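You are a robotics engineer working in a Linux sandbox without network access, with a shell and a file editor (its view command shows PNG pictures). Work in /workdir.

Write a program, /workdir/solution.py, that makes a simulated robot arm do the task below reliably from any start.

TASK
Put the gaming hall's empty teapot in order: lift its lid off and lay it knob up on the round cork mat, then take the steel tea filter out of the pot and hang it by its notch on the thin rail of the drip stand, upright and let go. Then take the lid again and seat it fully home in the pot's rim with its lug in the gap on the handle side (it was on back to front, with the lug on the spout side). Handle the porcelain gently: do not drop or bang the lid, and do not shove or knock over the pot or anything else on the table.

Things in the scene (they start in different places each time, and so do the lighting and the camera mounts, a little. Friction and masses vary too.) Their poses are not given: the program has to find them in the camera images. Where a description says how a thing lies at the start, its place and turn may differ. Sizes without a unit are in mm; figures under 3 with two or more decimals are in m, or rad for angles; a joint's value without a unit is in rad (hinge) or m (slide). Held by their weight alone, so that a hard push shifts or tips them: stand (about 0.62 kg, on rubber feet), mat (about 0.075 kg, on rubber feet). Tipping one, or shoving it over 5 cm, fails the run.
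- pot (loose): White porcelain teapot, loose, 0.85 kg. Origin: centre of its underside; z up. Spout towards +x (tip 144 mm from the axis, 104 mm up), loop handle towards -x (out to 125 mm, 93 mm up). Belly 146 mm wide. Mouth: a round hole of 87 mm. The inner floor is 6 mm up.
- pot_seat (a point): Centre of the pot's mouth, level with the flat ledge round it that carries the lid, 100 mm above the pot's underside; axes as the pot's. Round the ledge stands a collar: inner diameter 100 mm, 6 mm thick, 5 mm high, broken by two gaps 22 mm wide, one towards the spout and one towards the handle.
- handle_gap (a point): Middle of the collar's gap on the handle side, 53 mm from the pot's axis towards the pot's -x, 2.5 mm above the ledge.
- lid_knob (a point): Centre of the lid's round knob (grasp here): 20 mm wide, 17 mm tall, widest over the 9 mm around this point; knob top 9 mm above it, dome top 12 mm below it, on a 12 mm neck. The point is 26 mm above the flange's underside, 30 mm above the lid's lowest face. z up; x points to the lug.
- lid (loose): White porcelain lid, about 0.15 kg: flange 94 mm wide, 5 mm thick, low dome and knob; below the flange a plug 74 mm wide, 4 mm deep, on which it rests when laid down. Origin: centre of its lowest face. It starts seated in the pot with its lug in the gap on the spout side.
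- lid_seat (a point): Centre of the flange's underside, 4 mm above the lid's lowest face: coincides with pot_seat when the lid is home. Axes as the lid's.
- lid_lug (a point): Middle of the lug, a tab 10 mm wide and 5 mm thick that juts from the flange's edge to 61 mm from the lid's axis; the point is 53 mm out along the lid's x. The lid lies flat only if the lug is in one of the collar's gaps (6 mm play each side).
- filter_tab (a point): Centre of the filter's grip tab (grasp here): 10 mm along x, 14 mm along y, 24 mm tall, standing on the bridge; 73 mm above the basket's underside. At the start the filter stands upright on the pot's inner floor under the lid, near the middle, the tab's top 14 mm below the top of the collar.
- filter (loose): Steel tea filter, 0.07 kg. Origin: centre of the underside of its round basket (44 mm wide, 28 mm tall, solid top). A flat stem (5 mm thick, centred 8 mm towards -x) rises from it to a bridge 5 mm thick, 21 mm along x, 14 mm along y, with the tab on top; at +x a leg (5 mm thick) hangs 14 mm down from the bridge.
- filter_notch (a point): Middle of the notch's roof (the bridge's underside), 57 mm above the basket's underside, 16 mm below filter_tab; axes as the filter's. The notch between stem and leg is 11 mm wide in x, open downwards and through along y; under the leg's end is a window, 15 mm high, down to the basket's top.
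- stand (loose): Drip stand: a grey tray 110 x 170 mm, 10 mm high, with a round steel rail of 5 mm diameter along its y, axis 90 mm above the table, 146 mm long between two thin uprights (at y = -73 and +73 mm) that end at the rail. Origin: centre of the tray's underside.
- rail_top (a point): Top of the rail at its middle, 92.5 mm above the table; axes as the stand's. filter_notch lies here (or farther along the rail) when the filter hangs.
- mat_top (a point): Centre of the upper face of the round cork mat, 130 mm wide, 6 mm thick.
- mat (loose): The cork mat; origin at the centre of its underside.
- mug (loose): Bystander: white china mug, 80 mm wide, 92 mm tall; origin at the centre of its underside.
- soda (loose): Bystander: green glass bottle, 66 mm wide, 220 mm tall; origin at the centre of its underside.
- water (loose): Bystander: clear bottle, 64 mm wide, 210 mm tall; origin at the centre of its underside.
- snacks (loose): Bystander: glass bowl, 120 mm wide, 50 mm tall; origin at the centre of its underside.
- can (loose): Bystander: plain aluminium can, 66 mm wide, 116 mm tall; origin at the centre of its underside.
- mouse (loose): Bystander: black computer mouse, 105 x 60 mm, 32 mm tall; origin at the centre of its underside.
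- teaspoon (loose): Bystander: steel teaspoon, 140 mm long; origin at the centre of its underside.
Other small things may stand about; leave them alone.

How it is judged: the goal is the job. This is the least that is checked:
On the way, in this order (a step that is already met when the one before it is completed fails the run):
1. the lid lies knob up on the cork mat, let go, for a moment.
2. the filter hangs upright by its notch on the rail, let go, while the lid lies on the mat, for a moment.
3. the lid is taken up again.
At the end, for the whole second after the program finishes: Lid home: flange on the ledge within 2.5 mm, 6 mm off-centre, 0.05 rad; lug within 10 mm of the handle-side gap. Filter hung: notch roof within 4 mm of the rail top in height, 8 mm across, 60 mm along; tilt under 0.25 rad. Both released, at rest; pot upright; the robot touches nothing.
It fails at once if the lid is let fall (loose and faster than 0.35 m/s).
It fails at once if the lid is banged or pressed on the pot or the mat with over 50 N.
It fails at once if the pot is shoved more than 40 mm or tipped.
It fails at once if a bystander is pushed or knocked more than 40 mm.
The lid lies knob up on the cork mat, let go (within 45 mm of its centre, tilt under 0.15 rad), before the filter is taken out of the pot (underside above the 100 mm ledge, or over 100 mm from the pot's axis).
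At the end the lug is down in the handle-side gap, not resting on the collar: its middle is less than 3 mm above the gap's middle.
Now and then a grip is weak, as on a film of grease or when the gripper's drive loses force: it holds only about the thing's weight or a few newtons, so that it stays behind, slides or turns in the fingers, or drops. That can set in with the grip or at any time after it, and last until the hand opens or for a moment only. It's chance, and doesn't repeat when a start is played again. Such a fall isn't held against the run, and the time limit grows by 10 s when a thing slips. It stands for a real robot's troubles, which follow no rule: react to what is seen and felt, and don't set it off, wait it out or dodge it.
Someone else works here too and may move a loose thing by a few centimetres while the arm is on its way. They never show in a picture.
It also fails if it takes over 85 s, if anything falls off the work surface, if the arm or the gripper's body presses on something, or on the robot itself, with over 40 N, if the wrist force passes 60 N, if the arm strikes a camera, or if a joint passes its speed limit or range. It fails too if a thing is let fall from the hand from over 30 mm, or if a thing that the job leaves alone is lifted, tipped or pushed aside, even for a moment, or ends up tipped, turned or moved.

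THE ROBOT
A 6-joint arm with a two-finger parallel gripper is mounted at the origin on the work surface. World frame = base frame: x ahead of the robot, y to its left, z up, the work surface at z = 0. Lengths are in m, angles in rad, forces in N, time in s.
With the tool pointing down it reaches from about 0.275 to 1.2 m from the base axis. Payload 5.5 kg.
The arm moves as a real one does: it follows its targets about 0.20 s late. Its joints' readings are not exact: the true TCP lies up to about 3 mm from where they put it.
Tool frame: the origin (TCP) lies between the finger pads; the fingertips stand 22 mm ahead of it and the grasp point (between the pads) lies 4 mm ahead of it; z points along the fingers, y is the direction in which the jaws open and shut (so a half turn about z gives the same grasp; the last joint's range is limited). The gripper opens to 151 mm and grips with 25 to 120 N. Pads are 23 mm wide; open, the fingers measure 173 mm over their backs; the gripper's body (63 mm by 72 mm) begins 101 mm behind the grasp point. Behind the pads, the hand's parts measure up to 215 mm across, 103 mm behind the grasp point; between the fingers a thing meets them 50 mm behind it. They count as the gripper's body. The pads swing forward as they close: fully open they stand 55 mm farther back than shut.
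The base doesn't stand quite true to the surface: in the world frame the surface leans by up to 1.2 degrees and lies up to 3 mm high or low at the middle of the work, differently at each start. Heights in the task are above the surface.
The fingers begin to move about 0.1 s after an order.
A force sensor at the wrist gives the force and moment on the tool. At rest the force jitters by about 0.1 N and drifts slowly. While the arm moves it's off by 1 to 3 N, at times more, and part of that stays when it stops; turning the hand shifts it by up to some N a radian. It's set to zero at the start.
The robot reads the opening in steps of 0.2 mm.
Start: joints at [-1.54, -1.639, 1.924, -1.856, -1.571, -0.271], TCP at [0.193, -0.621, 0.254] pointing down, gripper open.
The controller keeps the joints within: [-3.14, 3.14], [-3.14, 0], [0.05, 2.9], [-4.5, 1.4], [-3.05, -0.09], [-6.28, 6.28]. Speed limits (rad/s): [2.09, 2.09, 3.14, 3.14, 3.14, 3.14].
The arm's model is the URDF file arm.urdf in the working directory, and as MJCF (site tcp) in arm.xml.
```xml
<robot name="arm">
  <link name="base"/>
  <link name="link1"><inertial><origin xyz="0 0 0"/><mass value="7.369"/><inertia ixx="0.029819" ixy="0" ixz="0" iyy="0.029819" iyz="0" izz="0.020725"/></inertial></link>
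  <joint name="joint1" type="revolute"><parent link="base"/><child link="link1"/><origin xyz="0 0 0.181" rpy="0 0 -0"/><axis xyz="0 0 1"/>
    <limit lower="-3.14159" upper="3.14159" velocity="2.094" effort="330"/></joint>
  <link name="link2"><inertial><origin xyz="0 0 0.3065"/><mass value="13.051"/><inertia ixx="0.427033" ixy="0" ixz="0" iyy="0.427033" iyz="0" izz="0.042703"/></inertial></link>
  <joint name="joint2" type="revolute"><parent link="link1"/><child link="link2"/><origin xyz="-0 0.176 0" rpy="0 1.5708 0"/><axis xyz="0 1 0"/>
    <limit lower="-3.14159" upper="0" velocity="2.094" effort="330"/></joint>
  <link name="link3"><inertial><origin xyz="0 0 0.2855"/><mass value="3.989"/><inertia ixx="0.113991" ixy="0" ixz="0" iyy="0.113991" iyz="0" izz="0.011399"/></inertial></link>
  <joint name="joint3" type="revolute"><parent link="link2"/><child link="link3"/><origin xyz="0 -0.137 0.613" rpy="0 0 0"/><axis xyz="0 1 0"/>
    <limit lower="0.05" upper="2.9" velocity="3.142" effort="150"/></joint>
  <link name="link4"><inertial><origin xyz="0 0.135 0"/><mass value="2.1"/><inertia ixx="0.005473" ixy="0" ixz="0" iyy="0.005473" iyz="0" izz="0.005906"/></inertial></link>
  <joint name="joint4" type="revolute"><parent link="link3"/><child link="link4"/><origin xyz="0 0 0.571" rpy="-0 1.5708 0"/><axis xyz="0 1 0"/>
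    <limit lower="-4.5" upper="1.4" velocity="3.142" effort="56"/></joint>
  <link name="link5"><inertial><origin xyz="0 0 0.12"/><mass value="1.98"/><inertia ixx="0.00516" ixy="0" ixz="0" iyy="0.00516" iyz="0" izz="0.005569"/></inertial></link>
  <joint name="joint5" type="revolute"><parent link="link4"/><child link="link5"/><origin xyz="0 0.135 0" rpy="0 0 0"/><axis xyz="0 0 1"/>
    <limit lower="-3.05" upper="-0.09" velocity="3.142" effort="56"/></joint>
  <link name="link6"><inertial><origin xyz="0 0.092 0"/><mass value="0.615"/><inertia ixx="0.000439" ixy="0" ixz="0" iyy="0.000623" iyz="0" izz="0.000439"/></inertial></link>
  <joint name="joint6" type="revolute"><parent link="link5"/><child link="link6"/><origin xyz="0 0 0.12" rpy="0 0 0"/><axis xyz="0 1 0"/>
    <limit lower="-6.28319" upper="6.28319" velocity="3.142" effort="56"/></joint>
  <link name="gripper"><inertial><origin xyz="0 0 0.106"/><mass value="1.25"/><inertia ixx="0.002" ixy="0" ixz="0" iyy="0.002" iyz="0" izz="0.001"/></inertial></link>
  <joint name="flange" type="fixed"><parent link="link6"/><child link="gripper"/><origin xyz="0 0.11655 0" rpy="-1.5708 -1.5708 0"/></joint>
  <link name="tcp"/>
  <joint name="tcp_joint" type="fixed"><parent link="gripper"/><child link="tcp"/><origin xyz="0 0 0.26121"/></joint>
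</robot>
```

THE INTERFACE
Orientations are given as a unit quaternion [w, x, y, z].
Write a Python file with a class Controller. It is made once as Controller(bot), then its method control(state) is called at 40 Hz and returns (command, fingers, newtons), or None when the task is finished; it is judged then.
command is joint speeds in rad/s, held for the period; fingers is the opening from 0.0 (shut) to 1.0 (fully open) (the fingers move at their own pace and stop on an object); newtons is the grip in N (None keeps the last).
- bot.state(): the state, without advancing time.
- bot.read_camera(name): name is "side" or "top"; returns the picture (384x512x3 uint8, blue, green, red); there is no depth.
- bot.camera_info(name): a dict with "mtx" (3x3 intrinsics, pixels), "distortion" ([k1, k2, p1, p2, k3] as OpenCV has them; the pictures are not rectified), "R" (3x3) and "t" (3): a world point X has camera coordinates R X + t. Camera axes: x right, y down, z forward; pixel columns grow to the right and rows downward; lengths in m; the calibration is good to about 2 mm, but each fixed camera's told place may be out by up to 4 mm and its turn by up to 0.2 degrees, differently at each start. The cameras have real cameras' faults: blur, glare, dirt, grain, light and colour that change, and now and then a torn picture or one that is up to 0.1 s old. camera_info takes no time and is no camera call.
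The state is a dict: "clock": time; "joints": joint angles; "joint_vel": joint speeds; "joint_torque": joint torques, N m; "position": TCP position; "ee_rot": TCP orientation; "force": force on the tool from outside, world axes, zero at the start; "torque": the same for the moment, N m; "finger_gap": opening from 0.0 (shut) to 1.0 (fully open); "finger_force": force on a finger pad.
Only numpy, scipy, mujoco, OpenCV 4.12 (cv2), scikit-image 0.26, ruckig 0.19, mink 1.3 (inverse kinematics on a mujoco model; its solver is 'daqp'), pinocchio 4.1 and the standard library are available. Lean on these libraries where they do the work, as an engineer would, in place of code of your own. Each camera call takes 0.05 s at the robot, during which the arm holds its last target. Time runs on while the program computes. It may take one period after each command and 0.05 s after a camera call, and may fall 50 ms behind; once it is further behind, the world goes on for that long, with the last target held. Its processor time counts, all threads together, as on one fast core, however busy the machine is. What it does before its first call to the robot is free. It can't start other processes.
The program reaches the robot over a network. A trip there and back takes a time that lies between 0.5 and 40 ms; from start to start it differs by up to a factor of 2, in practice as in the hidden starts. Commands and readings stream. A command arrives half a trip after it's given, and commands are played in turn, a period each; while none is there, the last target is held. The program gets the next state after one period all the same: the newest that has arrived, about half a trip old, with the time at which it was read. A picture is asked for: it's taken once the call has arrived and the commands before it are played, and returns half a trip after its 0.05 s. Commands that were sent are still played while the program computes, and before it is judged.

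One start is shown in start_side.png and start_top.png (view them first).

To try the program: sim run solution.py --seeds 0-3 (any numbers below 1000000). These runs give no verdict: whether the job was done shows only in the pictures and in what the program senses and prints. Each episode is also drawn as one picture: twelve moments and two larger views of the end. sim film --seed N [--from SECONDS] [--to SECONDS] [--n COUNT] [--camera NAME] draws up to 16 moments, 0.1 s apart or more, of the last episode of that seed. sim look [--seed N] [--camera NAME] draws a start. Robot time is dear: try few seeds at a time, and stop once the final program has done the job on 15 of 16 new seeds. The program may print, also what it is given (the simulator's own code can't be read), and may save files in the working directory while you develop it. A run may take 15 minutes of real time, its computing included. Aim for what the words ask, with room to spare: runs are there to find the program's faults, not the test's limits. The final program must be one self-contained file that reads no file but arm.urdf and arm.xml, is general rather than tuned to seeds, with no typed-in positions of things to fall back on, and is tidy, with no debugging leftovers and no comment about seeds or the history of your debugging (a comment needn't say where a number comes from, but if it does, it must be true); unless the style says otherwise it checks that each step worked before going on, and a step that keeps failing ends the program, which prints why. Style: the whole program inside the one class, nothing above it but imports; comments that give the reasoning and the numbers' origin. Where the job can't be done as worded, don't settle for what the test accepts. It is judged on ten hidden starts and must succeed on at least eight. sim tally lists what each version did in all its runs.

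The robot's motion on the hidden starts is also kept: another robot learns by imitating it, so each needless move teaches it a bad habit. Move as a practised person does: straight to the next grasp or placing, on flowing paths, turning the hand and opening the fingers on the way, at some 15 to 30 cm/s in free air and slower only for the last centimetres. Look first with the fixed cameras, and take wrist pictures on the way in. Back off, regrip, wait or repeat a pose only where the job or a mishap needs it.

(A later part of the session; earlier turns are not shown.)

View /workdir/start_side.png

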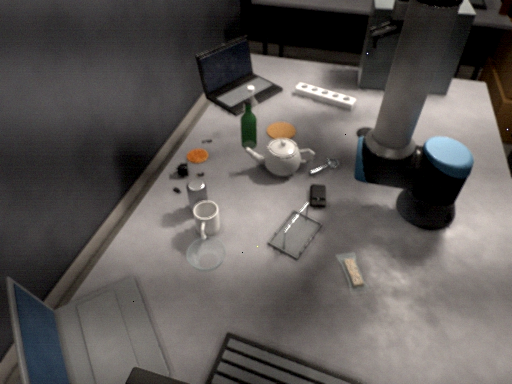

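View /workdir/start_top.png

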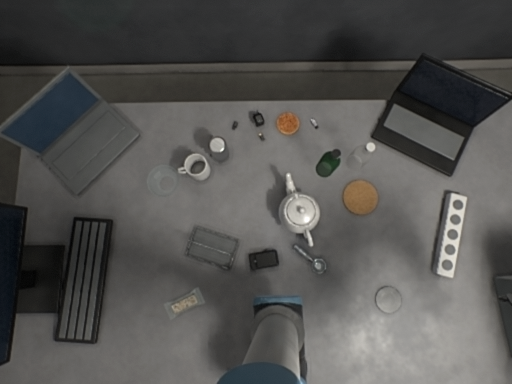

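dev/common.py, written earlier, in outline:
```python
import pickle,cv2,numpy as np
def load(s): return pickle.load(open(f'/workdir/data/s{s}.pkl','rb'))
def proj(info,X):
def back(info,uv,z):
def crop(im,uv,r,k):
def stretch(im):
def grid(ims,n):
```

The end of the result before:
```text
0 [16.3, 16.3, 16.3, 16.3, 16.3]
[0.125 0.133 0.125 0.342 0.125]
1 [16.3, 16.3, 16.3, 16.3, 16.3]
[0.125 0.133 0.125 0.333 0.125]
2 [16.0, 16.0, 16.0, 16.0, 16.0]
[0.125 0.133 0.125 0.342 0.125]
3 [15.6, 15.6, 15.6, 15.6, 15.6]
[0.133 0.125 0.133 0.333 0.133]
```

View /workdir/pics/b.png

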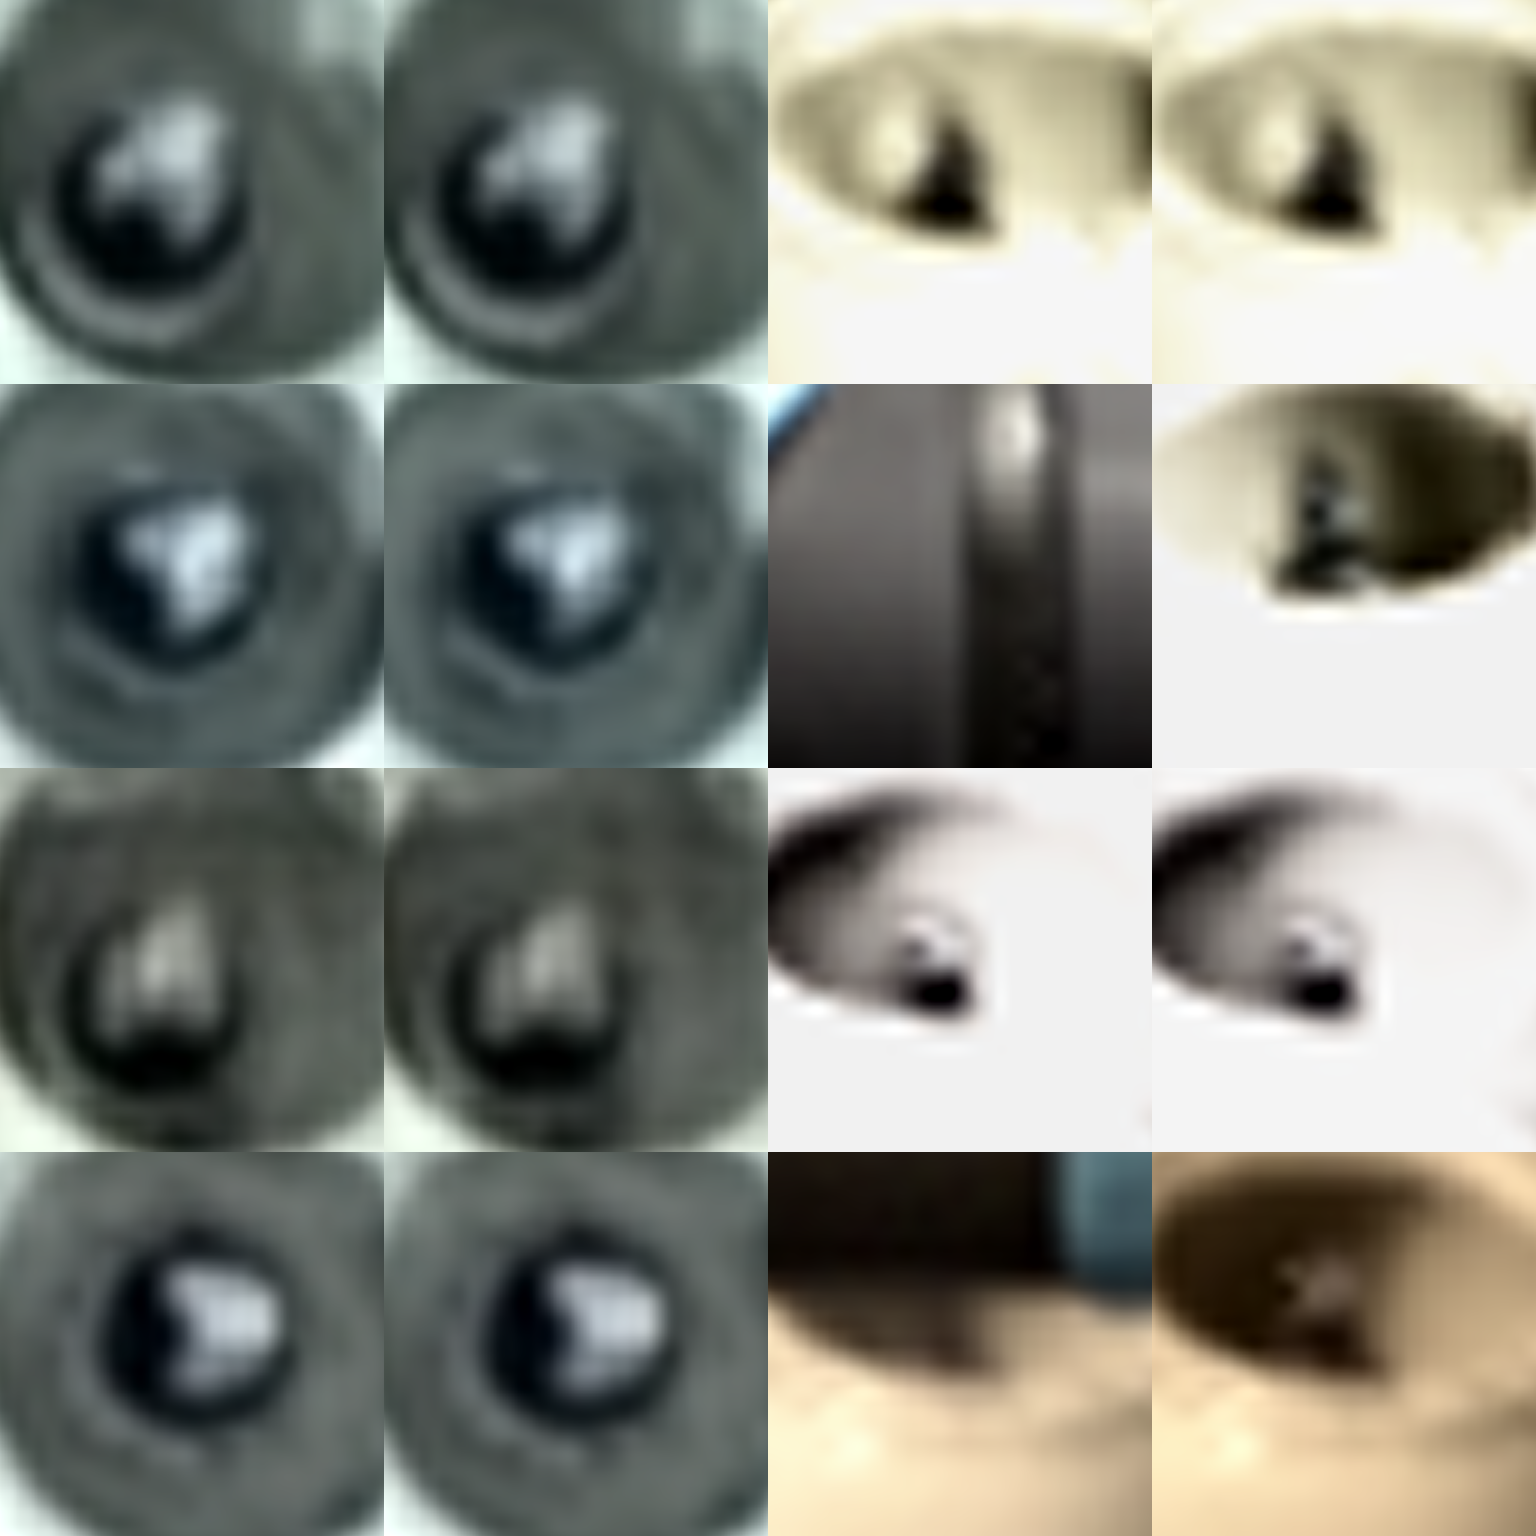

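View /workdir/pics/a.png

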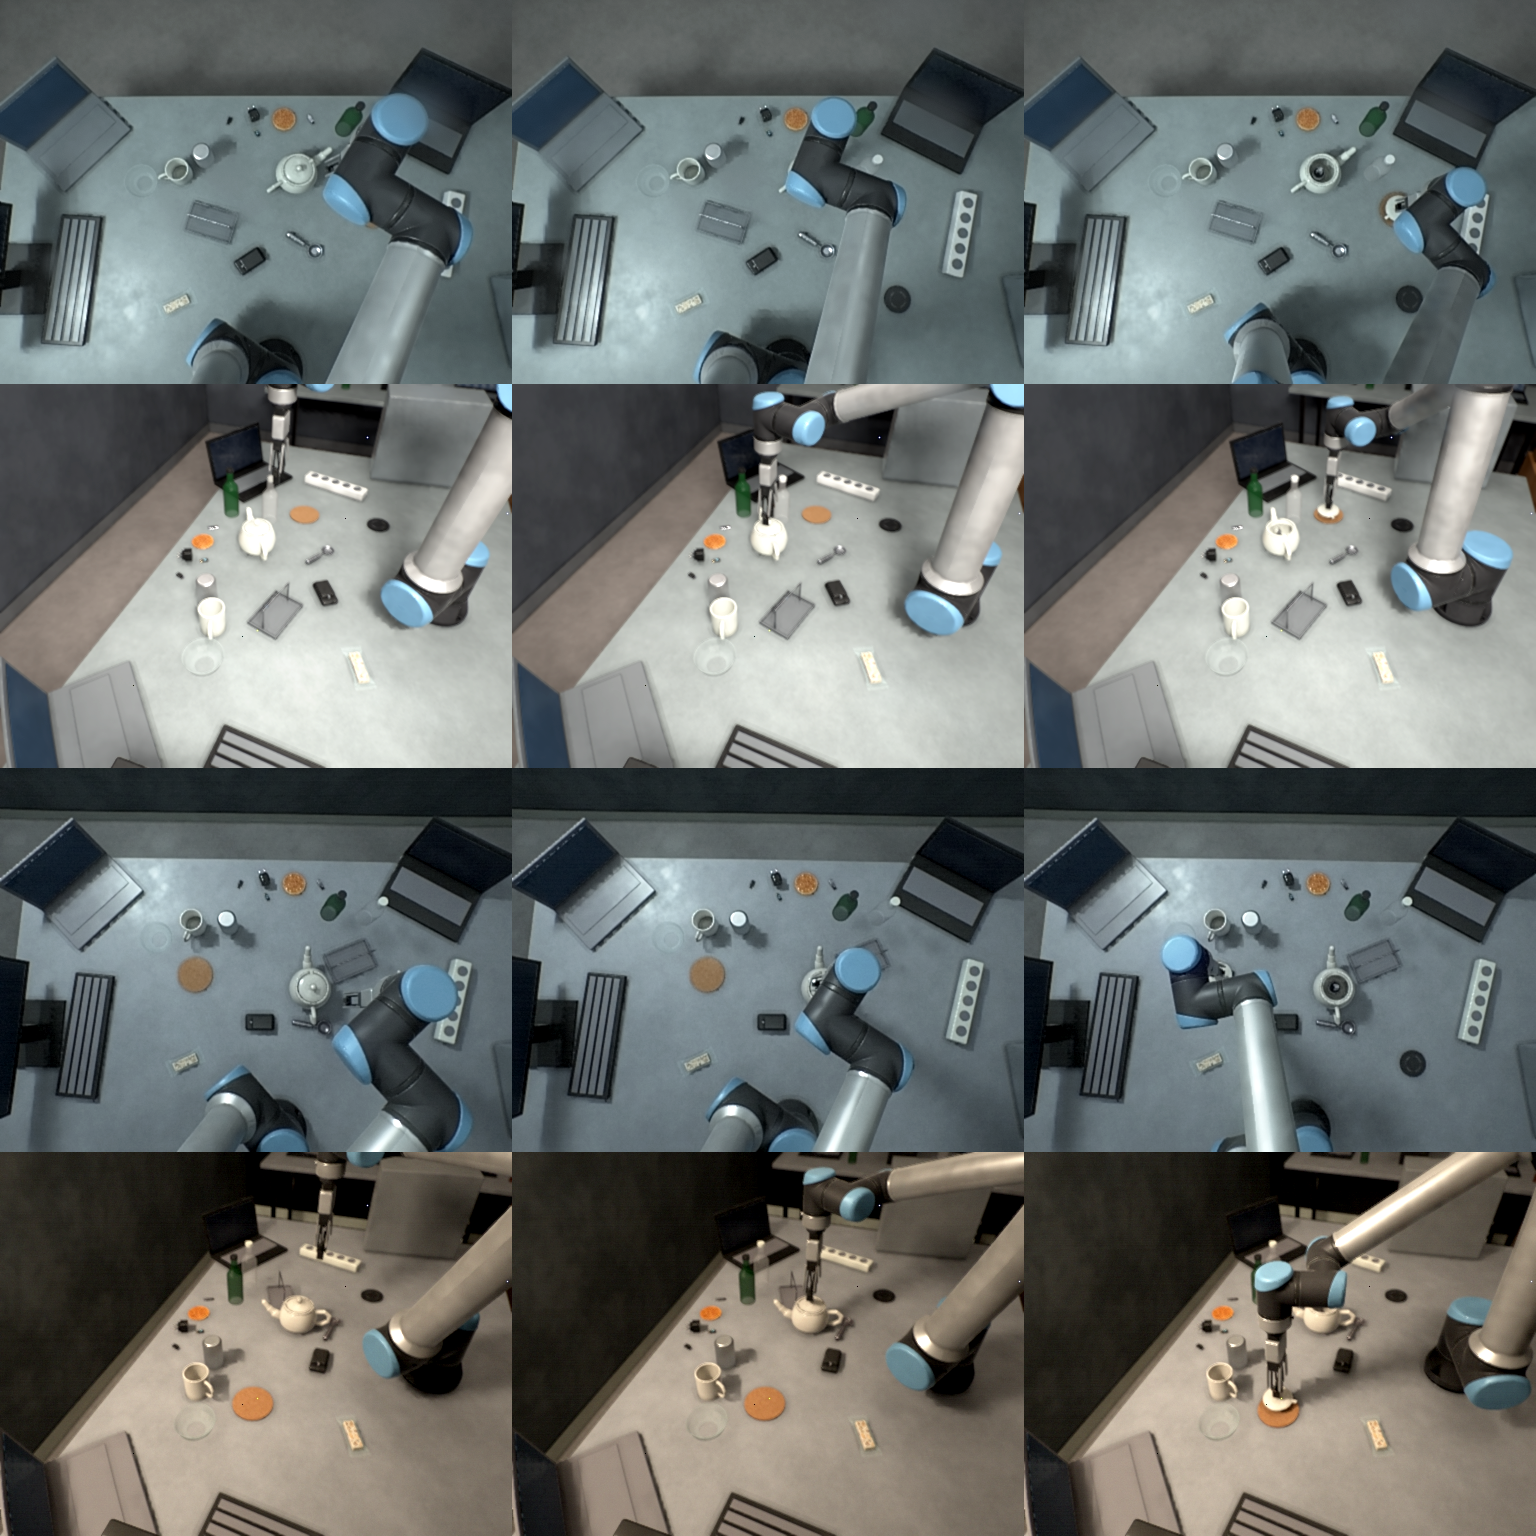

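```bash
cd /workdir; cat > dev/vis.py <<'E'
import numpy as np, cv2
from types import SimpleNamespace as NS
class Vis:
    @staticmethod
    def turn(yaw):
        c, s = np.cos(yaw), np.sin(yaw)
        return np.array([[c, -s, 0], [s, c, 0], [0, 0, 1]])

    @staticmethod
    def project(cam, points):
        c = points @ cam.R.T + cam.t
        p = c[..., :2] / c[..., 2:]
        r2 = (p * p).sum(-1, keepdims=True)
        return p * (1 + r2 * (cam.k[0] + r2 * cam.k[1])) * cam.f + cam.c

    @staticmethod
    def ring(radius, low, high, view, n):
        a = np.arange(n) * 2 * np.pi / n
        out = np.c_[np.cos(a), np.sin(a), np.zeros(n)]
        points = radius * out
        points[:, 2] = (low + high) / 2 - (high - low) / 2 * np.tanh(out @ view * 20)
        return points, np.cross([0, 0, 1], out)

    @staticmethod
    def path(nodes, step=.007):
        points, tangents = [], []
        for a, b in zip(np.array(nodes[:-1], float), np.array(nodes[1:], float)):
            length = np.linalg.norm((b - a)[:3])
            n = max(1, round(length / step))
            points.append(a + np.outer((np.arange(n) + .5) / n, b - a))
            tangents.append(np.tile((b - a)[:3] / length, (n, 1)))
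        return np.vstack(points), np.vstack(tangents)

    def tube(self, nodes, view):
        points, tangents = self.path(nodes)
        side = np.cross(tangents, view)
        side *= points[:, 3:] / (np.linalg.norm(side, axis=1, keepdims=True) + 1e-9)
        return np.vstack([points[:, :3] + side, points[:, :3] - side]), np.vstack([tangents, -tangents])

    BELLY=(.073,.073,.048)
    SPOUT=[(.070, 0, .045, .016), (.094, 0, .053, .015), (.116, 0, .073, .011), (.137, 0, .098, .0075)]
    HANDLE=[(-.064, 0, .082, .007), (-.098, 0, .086, .007), (-.118, 0, .066, .007), (-.112, 0, .042, .007), (-.092, 0, .026, .007), (-.068, 0, .023, .007)]
    TRAY=(.053,.083,.006)
    def outline(self, shape, view):
        if shape == 'mat':
            return [('step', *self.ring(.065, 0, .006, view, 48))]
        if shape == 'lid':
            rim, along = self.ring(.047, .004, .009, view, 48)
            lug = self.path([(.049, -.005, .0065), (.061, -.005, .0065), (.061, .005, .0065), (.049, .005, .0065)], .003)
            return [('step', rim[2:-1], along[2:-1]), ('step', *lug)]
        if shape == 'stand':
            a,b,z=self.TRAY
            tray = [(a, b, z), (-a, b, z), (-a, -b, z), (a, -b, z), (a, b, z)]
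            parts = [('dark', *self.path(tray)), ('line', *self.path([(0, -.07, .09), (0, .07, .09)]))]
            if view[2] < .85:
                parts += [('dark', *self.path([(0, y, .012), (0, y, .088)])) for y in (-.073, .073)]
            return parts
        u = np.cross(view, [0, 0, 1]); u /= np.linalg.norm(u)
        w = np.cross(view, u)
        a = np.arange(60)[:, None] * 2 * np.pi / 60
        ra,rc,z0=self.BELLY
        belly, along = ra * (np.cos(a) * u + np.sin(a) * w) + [0, 0, z0], np.cos(a) * w - np.sin(a) * u
        keep = (belly[:, 2] > .004) & (belly[:, 2] < .09) & (abs(belly[:, 1]) > .015)
        parts = [('edge', belly[keep], along[keep])]
        for nodes in (self.SPOUT, self.HANDLE):
            points, tangents = self.tube(nodes, view)
            d = points - [0, 0, z0]
            keep = (d @ view > 0) | (np.linalg.norm(np.cross(d, view), axis=1) > .076)
            parts.append(('edge', points[keep], tangents[keep]))
        if view[2] < .85:
            points, tangents = self.ring(.056, .105, .105, view, 44)
            keep = points[:, :2] @ view[:2] < -.012
            parts.append(('edge', points[keep], tangents[keep]))
        if shape == 'pot':
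            parts.append(('dark', *self.ring(.0485, .104, .104, view, 44)))
        else:
            points, tangents = self.ring(.0435, .1, .1, view, 44)
            parts.append(('step', points, -tangents))
        return parts

    @staticmethod
    def fields(plane, zoom, sigma):
        if zoom > 1:
            plane = cv2.resize(plane, None, fx=zoom, fy=zoom, interpolation=cv2.INTER_CUBIC)
        plane = cv2.GaussianBlur(plane, (0, 0), sigma * zoom)
        d = lambda i, j: cv2.Sobel(plane, cv2.CV_32F, i, j, scale=zoom ** (i + j) / (8 if i + j == 1 else 4))
        xx, yy = d(2, 0), d(0, 2)
        g, h = d(1, 0) + 1j * d(0, 1), xx - yy + 2j * d(1, 1)
        size = abs(g)
        def level(m):
            return cv2.blur(m, (9 * zoom + 1 - zoom % 2,) * 2) + 1.5 * np.median(m[::3, ::3]) + .1
        g, h = g / level(size), h / level(abs(h))
        unit = g / (abs(g) + 1e-6)
        f = dict(step=g, edge=g * unit, dark=h * (xx + yy > 0), line=h * np.sign(xx + yy))
        return {k: v.astype(np.complex64).view(np.float32).reshape(*plane.shape, 2) for k, v in f.items()}

    MIX = dict(mat=(-1, 0, 1), lid=(.7, .3, 0))
    def prepare(self, pic, shape, centre, reach, zoom=2, sigma=.6):
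        corners = centre + np.array([(x, y, z) for x in (-1, 1) for y in (-1, 1) for z in (0, 1)]) * [reach, reach, .11]
        uv = self.project(pic.cam, corners)
        lo = np.clip(uv.min(0), 0, [480, 352]).astype(int)
        hi = np.maximum(uv.max(0).astype(int), lo + 32)
        plane = cv2.transform(pic.image[lo[1]:hi[1], lo[0]:hi[0]].astype(np.float32), np.array([self.MIX.get(shape, (.25, .5, .25))]))
        return NS(cam=pic.cam, fields=self.fields(plane, zoom, sigma), lo=lo, zoom=zoom, blockers=pic.blockers)

    def visible(self, cam, blockers, points):
        ray = cam.at - points
        ray /= np.linalg.norm(ray, axis=1, keepdims=True)
        d = blockers[None, :, :3] - points[:, None]
        along = np.maximum((d * ray[:, None]).sum(2), 0)
        return ((d * d).sum(2) - along ** 2 > blockers[:, 3] ** 2).all(1)

    def score(self, view, shape, pose, shifts, turns, thin=1):
        """pose = x,y,z,yaw"""
        cam = view.cam
        eye = (cam.at - pose[:3] - [0, 0, .05]) @ self.turn(pose[3])
        parts = self.outline(shape, eye / np.linalg.norm(eye))
        scores, total, seen = np.zeros((len(turns), len(shifts))), 0, 0
        spin = np.array([self.turn(pose[3] + t).T for t in turns])
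        centre = pose[:3] + [0, 0, .05]
        moved = ((self.project(cam, centre + shifts) - self.project(cam, centre)) * view.zoom).astype(np.float32)
        for kind, points, tangents in parts:
            points, tangents = points[::thin], tangents[::thin]
            total += len(points)
            if not len(points): continue
            free = self.visible(cam, view.blockers, points @ self.turn(pose[3]).T + pose[:3])
            if not free.any(): continue
            seen += free.sum()
            world = points[free] @ spin + pose[:3]
            uv = self.project(cam, world)
            t = (self.project(cam, world + 1e-3 * tangents[free] @ spin) - uv) @ [1, 1j]
            normal = -1j * t / (abs(t) + 1e-9)
            weight = (normal if kind == 'step' else normal ** 2).astype(np.complex64)
            uv = ((uv - view.lo + .5) * view.zoom - .5).astype(np.float32)
            for i in range(len(turns)):
                values = cv2.remap(view.fields[kind], uv[i] + moved[:, None], None, cv2.INTER_LINEAR)
                scores[i] += values.reshape(len(shifts), -1) @ weight[i].view(np.float32)
        return scores / total, seen / total

    @staticmethod
    def lattice(reach, step):
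        n = round(reach / step)
        return np.c_[np.mgrid[-n:n + 1, -n:n + 1].reshape(2, -1).T * step, np.zeros((2 * n + 1) ** 2)]

    def fit(self, views, shape, pose, reach, swing, offsets=None):
        pose = np.array(pose, float)
        offsets = offsets or [0]*len(views)
        arm = dict(lid=.06, stand=.09, mat=0).get(shape, .13)
        for step in (.003, .001, .0003):
            shifts = self.lattice(reach, step)
            n = round(swing * arm / step)
            turns = np.arange(-n, n + 1) * step / arm if arm else [0]
            results = [self.score(v, shape, pose + o, shifts, turns, 2 if step > .002 else 1) for v, o in zip(views, offsets)]
            total = sum(r[0] for r in results)
            i, j = np.unravel_index(total.argmax(), total.shape)
            pose += np.r_[shifts[j], turns[i]]
            reach, swing = step, min(swing, step / max(arm, .01))
        seen = sum(r[1] for r in results)
        return pose, total[i, j] / max(seen, 1e-3), seen
E
cat >> dev/common.py <<'E'
from types import SimpleNamespace as NS
def mkcam(i): return NS(R=i['R'],t=i['t'],k=i['distortion'],f=np.diag(i['mtx'])[:2],c=i['mtx'][:2,2],at=-i['R'].T@i['t'])
def overlay(V,cam,im,shape,pose,r=48,k=4):
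    c=V.project(cam,pose[:3]+[0,0,.04]); o=stretch(crop(im.astype(np.float32),c,r,k))
    eye=(cam.at-pose[:3]-[0,0,.05])@V.turn(pose[3])
    for kind,P,T in V.outline(shape,eye/np.linalg.norm(eye)):
        for p in (V.project(cam,P@V.turn(pose[3]).T+pose[:3])-c+r)*k: cv2.circle(o,(round(p[0]),round(p[1])),1,(0,0,255),-1)
    return o
E
cat > dev/t1.py <<'E'
from common import *
from vis import Vis
import time
cv2.setNumThreads(0)
V=Vis(); R=pickle.load(open('dev/rough.pkl','rb')); O={k:[] for k in('pot','stand','mat')}; out={}
for s in range(12):
    d=load(s); pics={c:NS(cam=mkcam(d[c+'_info']),image=np.mean(d[c][:3],0),blockers=np.zeros((0,4))) for c in('top','side')}
    line=''
    for sh in O:
        p=R[s][sh]; p=np.r_[p[:2],0,p[2] if sh=='pot' else 0]
        t0=time.process_time()
        v=V.prepare(pics['top'],sh,p[:3],.17); a,sa,_=V.fit([v],sh,p,.012,.6 if sh=='stand' else .1)
        t1=time.process_time()
        v=V.prepare(pics['side'],sh,p[:3],.17); b,sb,_=V.fit([v],sh,a,.018,0.03)
        line+=f'| {sh} {sa:.2f} {sb:.2f} d {(b-a)[0]*1e3:5.1f} {(b-a)[1]*1e3:5.1f} {(b-a)[3]:6.3f} y {a[3]:5.2f} {1e3*(t1-t0):.0f}ms'
        out[s,sh]=a,b
        O[sh]+=[overlay(V,pics['top'].cam,pics['top'].image,sh,a),overlay(V,pics['side'].cam,pics['side'].image,sh,b)]
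    print(s,line)
pickle.dump(out,open('dev/fits.pkl','wb'))
cv2.imwrite('pics/a.png',grid(O['pot'][:16],4));cv2.imwrite('pics/b.png',grid(O['stand'][:16],4))
E
python dev/t1.py
```

View /workdir/pics/a.png

View /workdir/pics/b.png

```text
0 | pot 1.33 1.02 d  -7.3   3.0  0.015 y -1.00 56ms| stand 1.29 1.57 d -11.0   6.3  0.018 y -0.30 5ms| mat 1.57 2.38 d  -6.0   6.0  0.000 y  0.00 2ms
1 | pot 1.50 1.16 d   1.7 -10.0  0.018 y  0.47 7ms| stand 1.02 0.86 d   1.0 -12.6 -0.022 y -0.01 6ms| mat 1.64 2.82 d   2.6  -8.3  0.000 y  0.00 5ms
2 | pot 1.42 1.14 d   2.4   5.3  0.015 y -0.75 8ms| stand 0.87 1.49 d   2.0  10.6  0.014 y  0.10 6ms| mat 1.53 2.46 d   3.3  15.0  0.000 y  0.00 2ms
3 | pot 1.12 1.06 d  -2.0   3.0 -0.002 y  0.09 6ms| stand 1.23 0.72 d   3.0   1.7  0.003 y  0.41 5ms| mat 1.59 2.45 d   0.0   1.3  0.000 y  0.00 2ms
4 | pot 1.42 0.72 d   2.7   1.0  0.033 y -0.40 6ms| stand 1.48 0.83 d   1.7   1.0  0.019 y -0.13 6ms| mat 1.59 1.91 d   1.7   1.0  0.000 y  0.00 2ms
5 | pot 1.50 0.60 d   3.7  -2.0  0.028 y  0.44 6ms| stand 0.95 1.60 d   0.3  13.7  0.019 y -0.13 6ms| mat 1.62 2.69 d   1.3   1.3  0.000 y  0.00 2ms
6 | pot 1.38 0.76 d   3.0  -3.7  0.021 y  0.08 6ms| stand 1.11 1.47 d   0.0   1.6 -0.003 y  0.26 6ms| mat 1.57 2.35 d   1.3  -4.0  0.000 y  0.00 2ms
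7 | pot 1.26 0.57 d   6.3  -3.0 -0.018 y -0.12 6ms| stand 1.29 1.43 d   3.0   6.7 -0.003 y  0.05 6ms| mat 1.57 2.70 d   4.4  -2.3  0.000 y  0.00 2ms
8 | pot 1.50 0.89 d  -1.6 -11.7  0.002 y  0.07 6ms| stand 1.25 0.97 d  -2.3  -8.0  0.026 y -0.10 5ms| mat 1.61 2.57 d  -1.7  -6.3  0.000 y  0.00 2ms
9 | pot 1.36 1.14 d  -2.7   5.7  0.008 y  0.52 6ms| stand 1.03 1.57 d  -2.0  14.3  0.008 y  0.26 6ms| mat 1.57 2.69 d  -2.0   7.7  0.000 y  0.00 2ms
10 | pot 0.52 0.96 d  17.0   6.0 -0.033 y -0.40 6ms| stand 0.75 1.50 d  -5.0  19.3 -0.030 y  0.42 5ms| mat 1.63 2.62 d  -1.7  -0.7  0.000 y  0.00 2ms
11 | pot 1.50 0.80 d   8.3  -0.3 -0.010 y -0.99 6ms| stand 1.30 1.43 d   5.7   2.6 -0.008 y  0.25 5ms| mat 1.62 2.53 d   8.0   4.0  0.000 y  0.00 2ms
```

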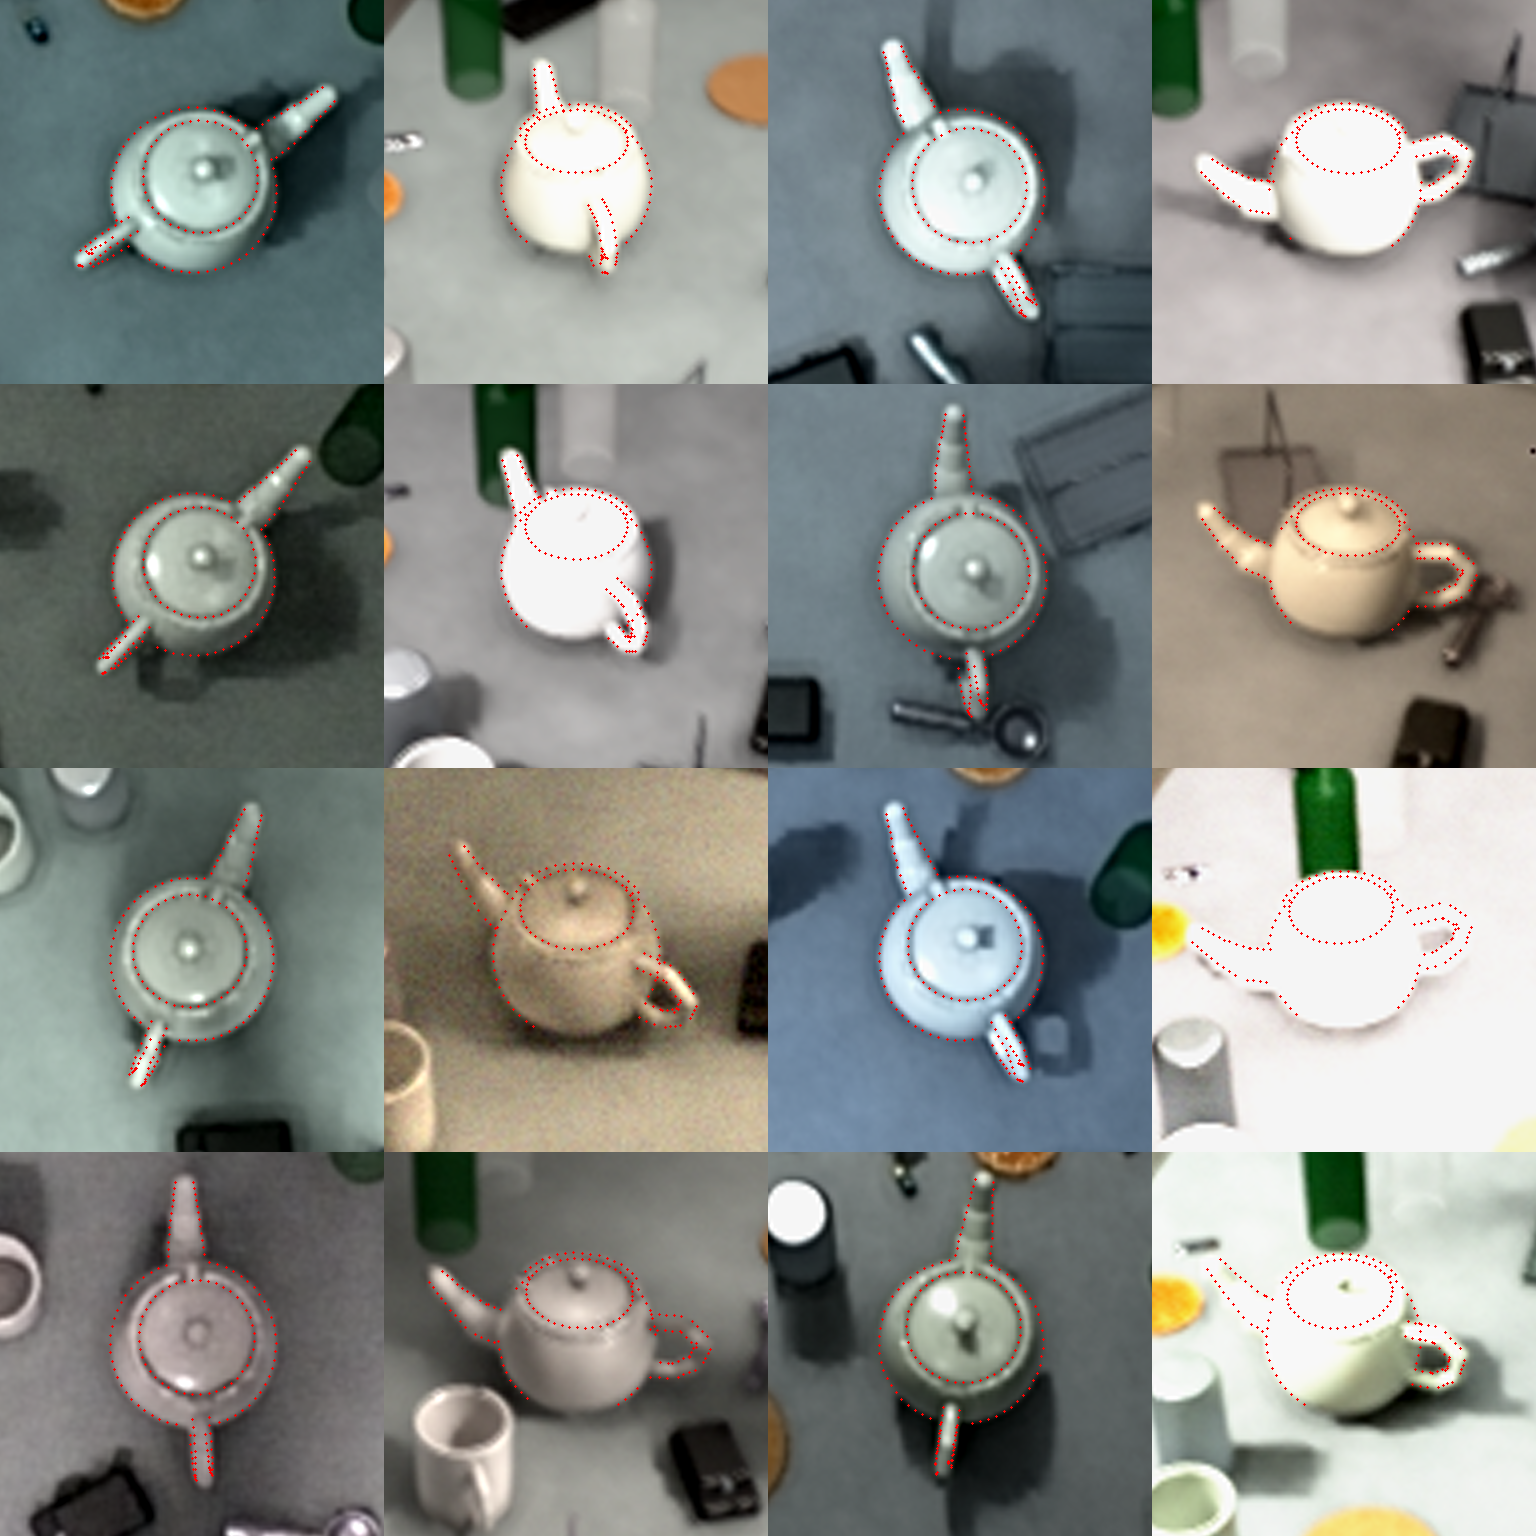

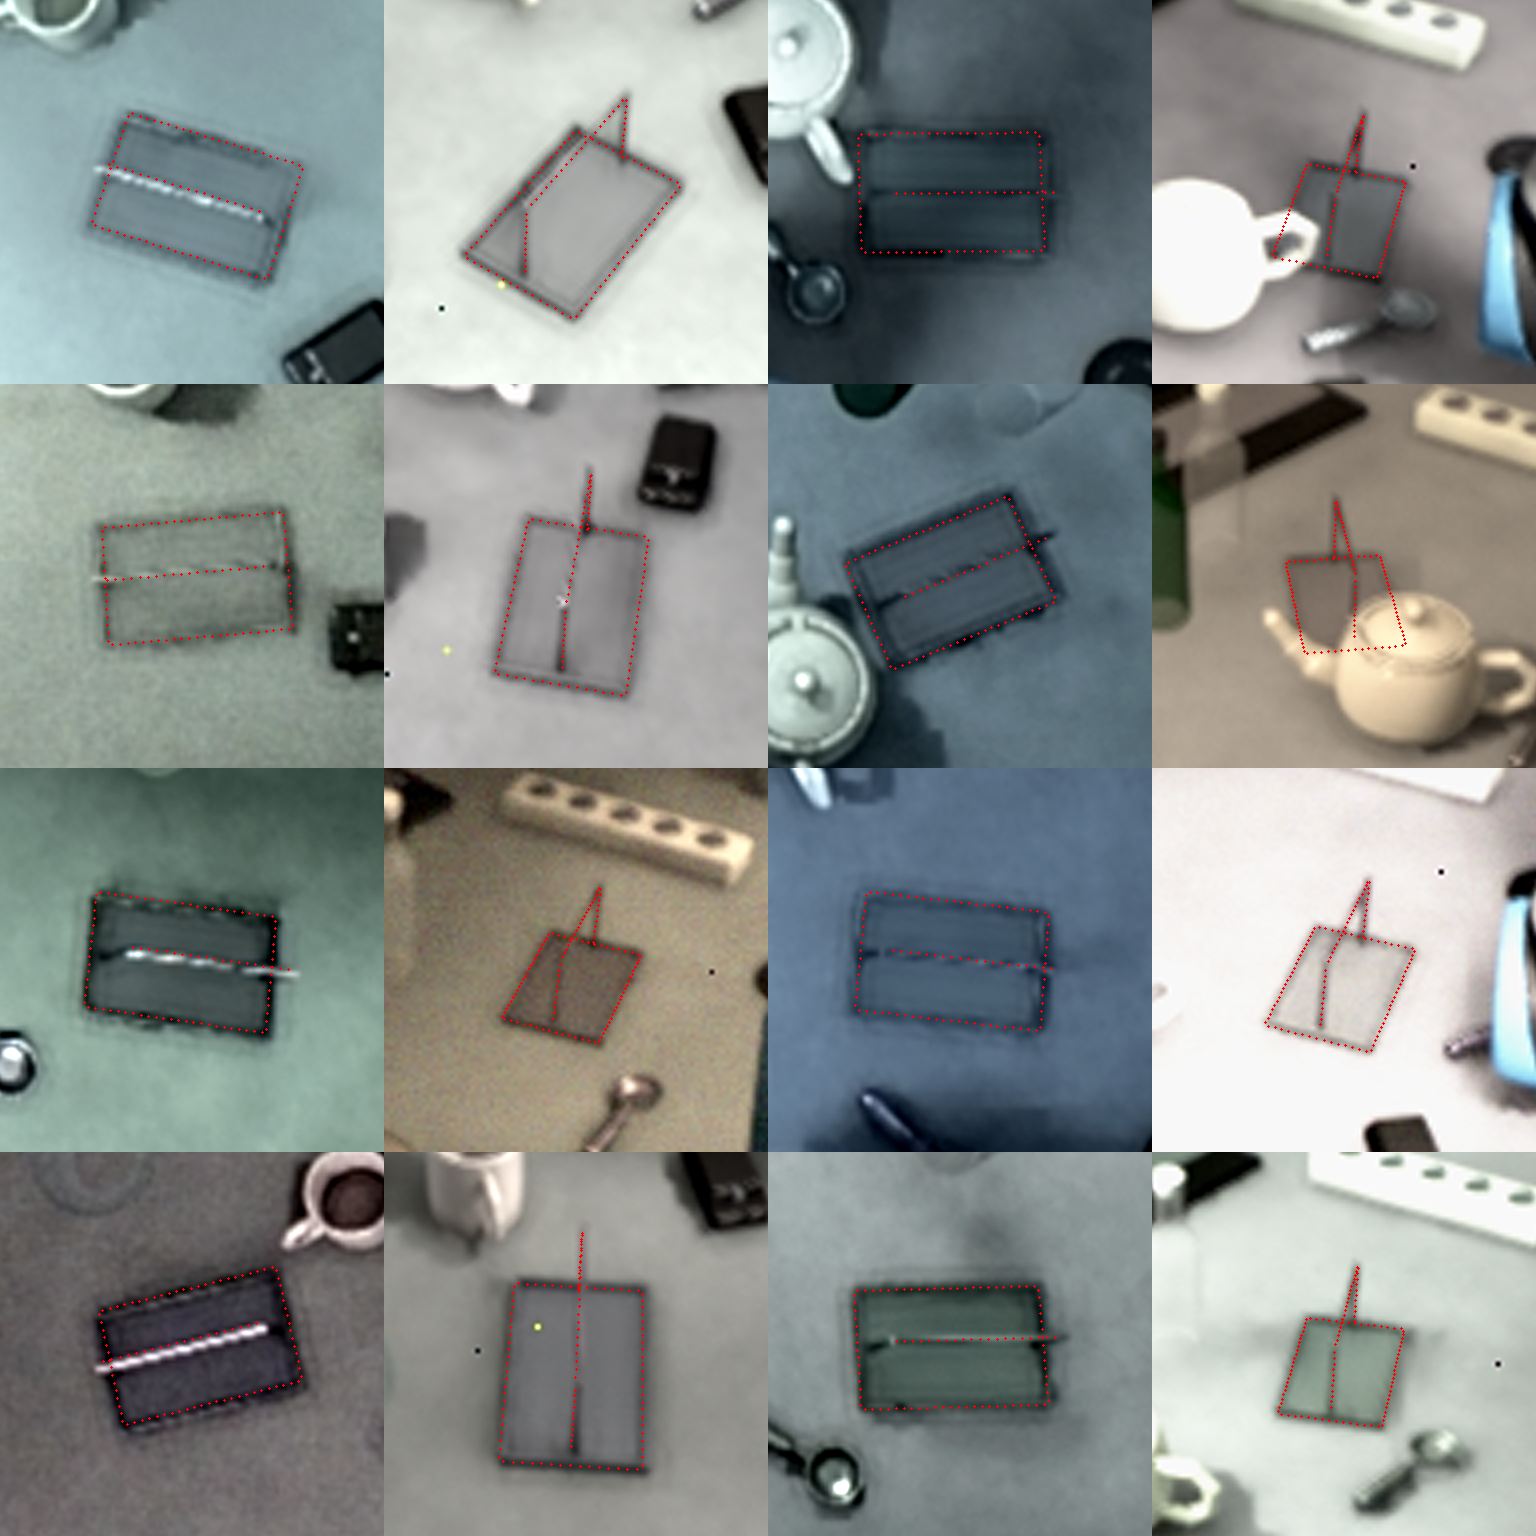

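```bash
cd /workdir; cat > dev/t2.py <<'E'
from common import *
from vis import Vis
from scipy.ndimage import map_coordinates as mc
V=Vis(); F=pickle.load(open('dev/fits.pkl','rb')); S=[]
xs=np.arange(-.075,.075,.0005)
for s in range(12):
    d=load(s); cam=mkcam(d['top_info']); G=np.mean(d['top'],0).mean(2); a=F[s,'stand'][0]
    if s==10: continue
    def prof(z,ax):
        X,Y=np.meshgrid(xs*(1 if ax==0 else 1.4),np.arange(-.04,.04,.001)); 
        P=np.stack([X,Y,0*X+z] if ax==0 else [Y,X,0*X+z],-1)@V.turn(a[3]).T+a[:3]
        return mc(G,V.project(cam,P).transpose(2,0,1)[::-1],order=3).mean(0)
    S.append((f'{s} x={a[0]:.2f} y={a[1]:.2f}',np.c_[prof(.008,0),prof(.09,0),prof(.008,1)]))
plot(S,xs*200+15,'pics/a.png',H=130)
# shape optimisation for the pot
views=[]
for s in range(12):
    if s==10: continue
    d=load(s)
    for i,c in enumerate(('top','side')):
        pic=NS(cam=mkcam(d[c+'_info']),image=np.mean(d[c],0),blockers=np.zeros((0,4))); p=F[s,'pot'][i]
        views.append([V.prepare(pic,'pot',p[:3],.17),p])
V.SPOUT=np.array(V.SPOUT);V.HANDLE=np.array(V.HANDLE);V.BELLY=np.array(V.BELLY)
tot=lambda:np.mean([V.score(v,'pot',p,np.zeros((1,3)),[0])[0][0,0] for v,p in views])
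for it in range(4):
    print(tot())
    for A,idx in [(V.BELLY,[(0,),(2,)])]+[(A,[(i,j) for i in range(len(A)) for j in(0,2,3)]) for A in(V.SPOUT,V.HANDLE)]:
        for ix in idx:
            b=A[ix]; r=[]
            for dl in(0,-.0005,.0005,-.0015,.0015): A[ix]=b+dl; r.append((tot(),A[ix]))
            A[ix]=max(r)[1]
    for v in views: v[1]=V.fit([v[0]],'pot',v[1],.003,.02)[0]
print(V.BELLY,V.SPOUT,V.HANDLE,tot())
E
python dev/t2.py
```

View /workdir/pics/a.png

```text
1.1501277665862732
1.195716575342544
1.205827260779327
1.2071955515165573
[0.072 0.073 0.051] [[0.0725 0.     0.0415 0.018 ]
 [0.0965 0.     0.051  0.0155]
 [0.118  0.     0.0745 0.0115]
 [0.1385 0.     0.0985 0.009 ]] [[-0.068   0.      0.081   0.0065]
 [-0.1     0.      0.0835  0.008 ]
 [-0.12    0.      0.0645  0.0065]
 [-0.111   0.      0.042   0.008 ]
 [-0.0915  0.      0.0275  0.01  ]
 [-0.069   0.      0.025   0.007 ]] 1.2088639493217026
```

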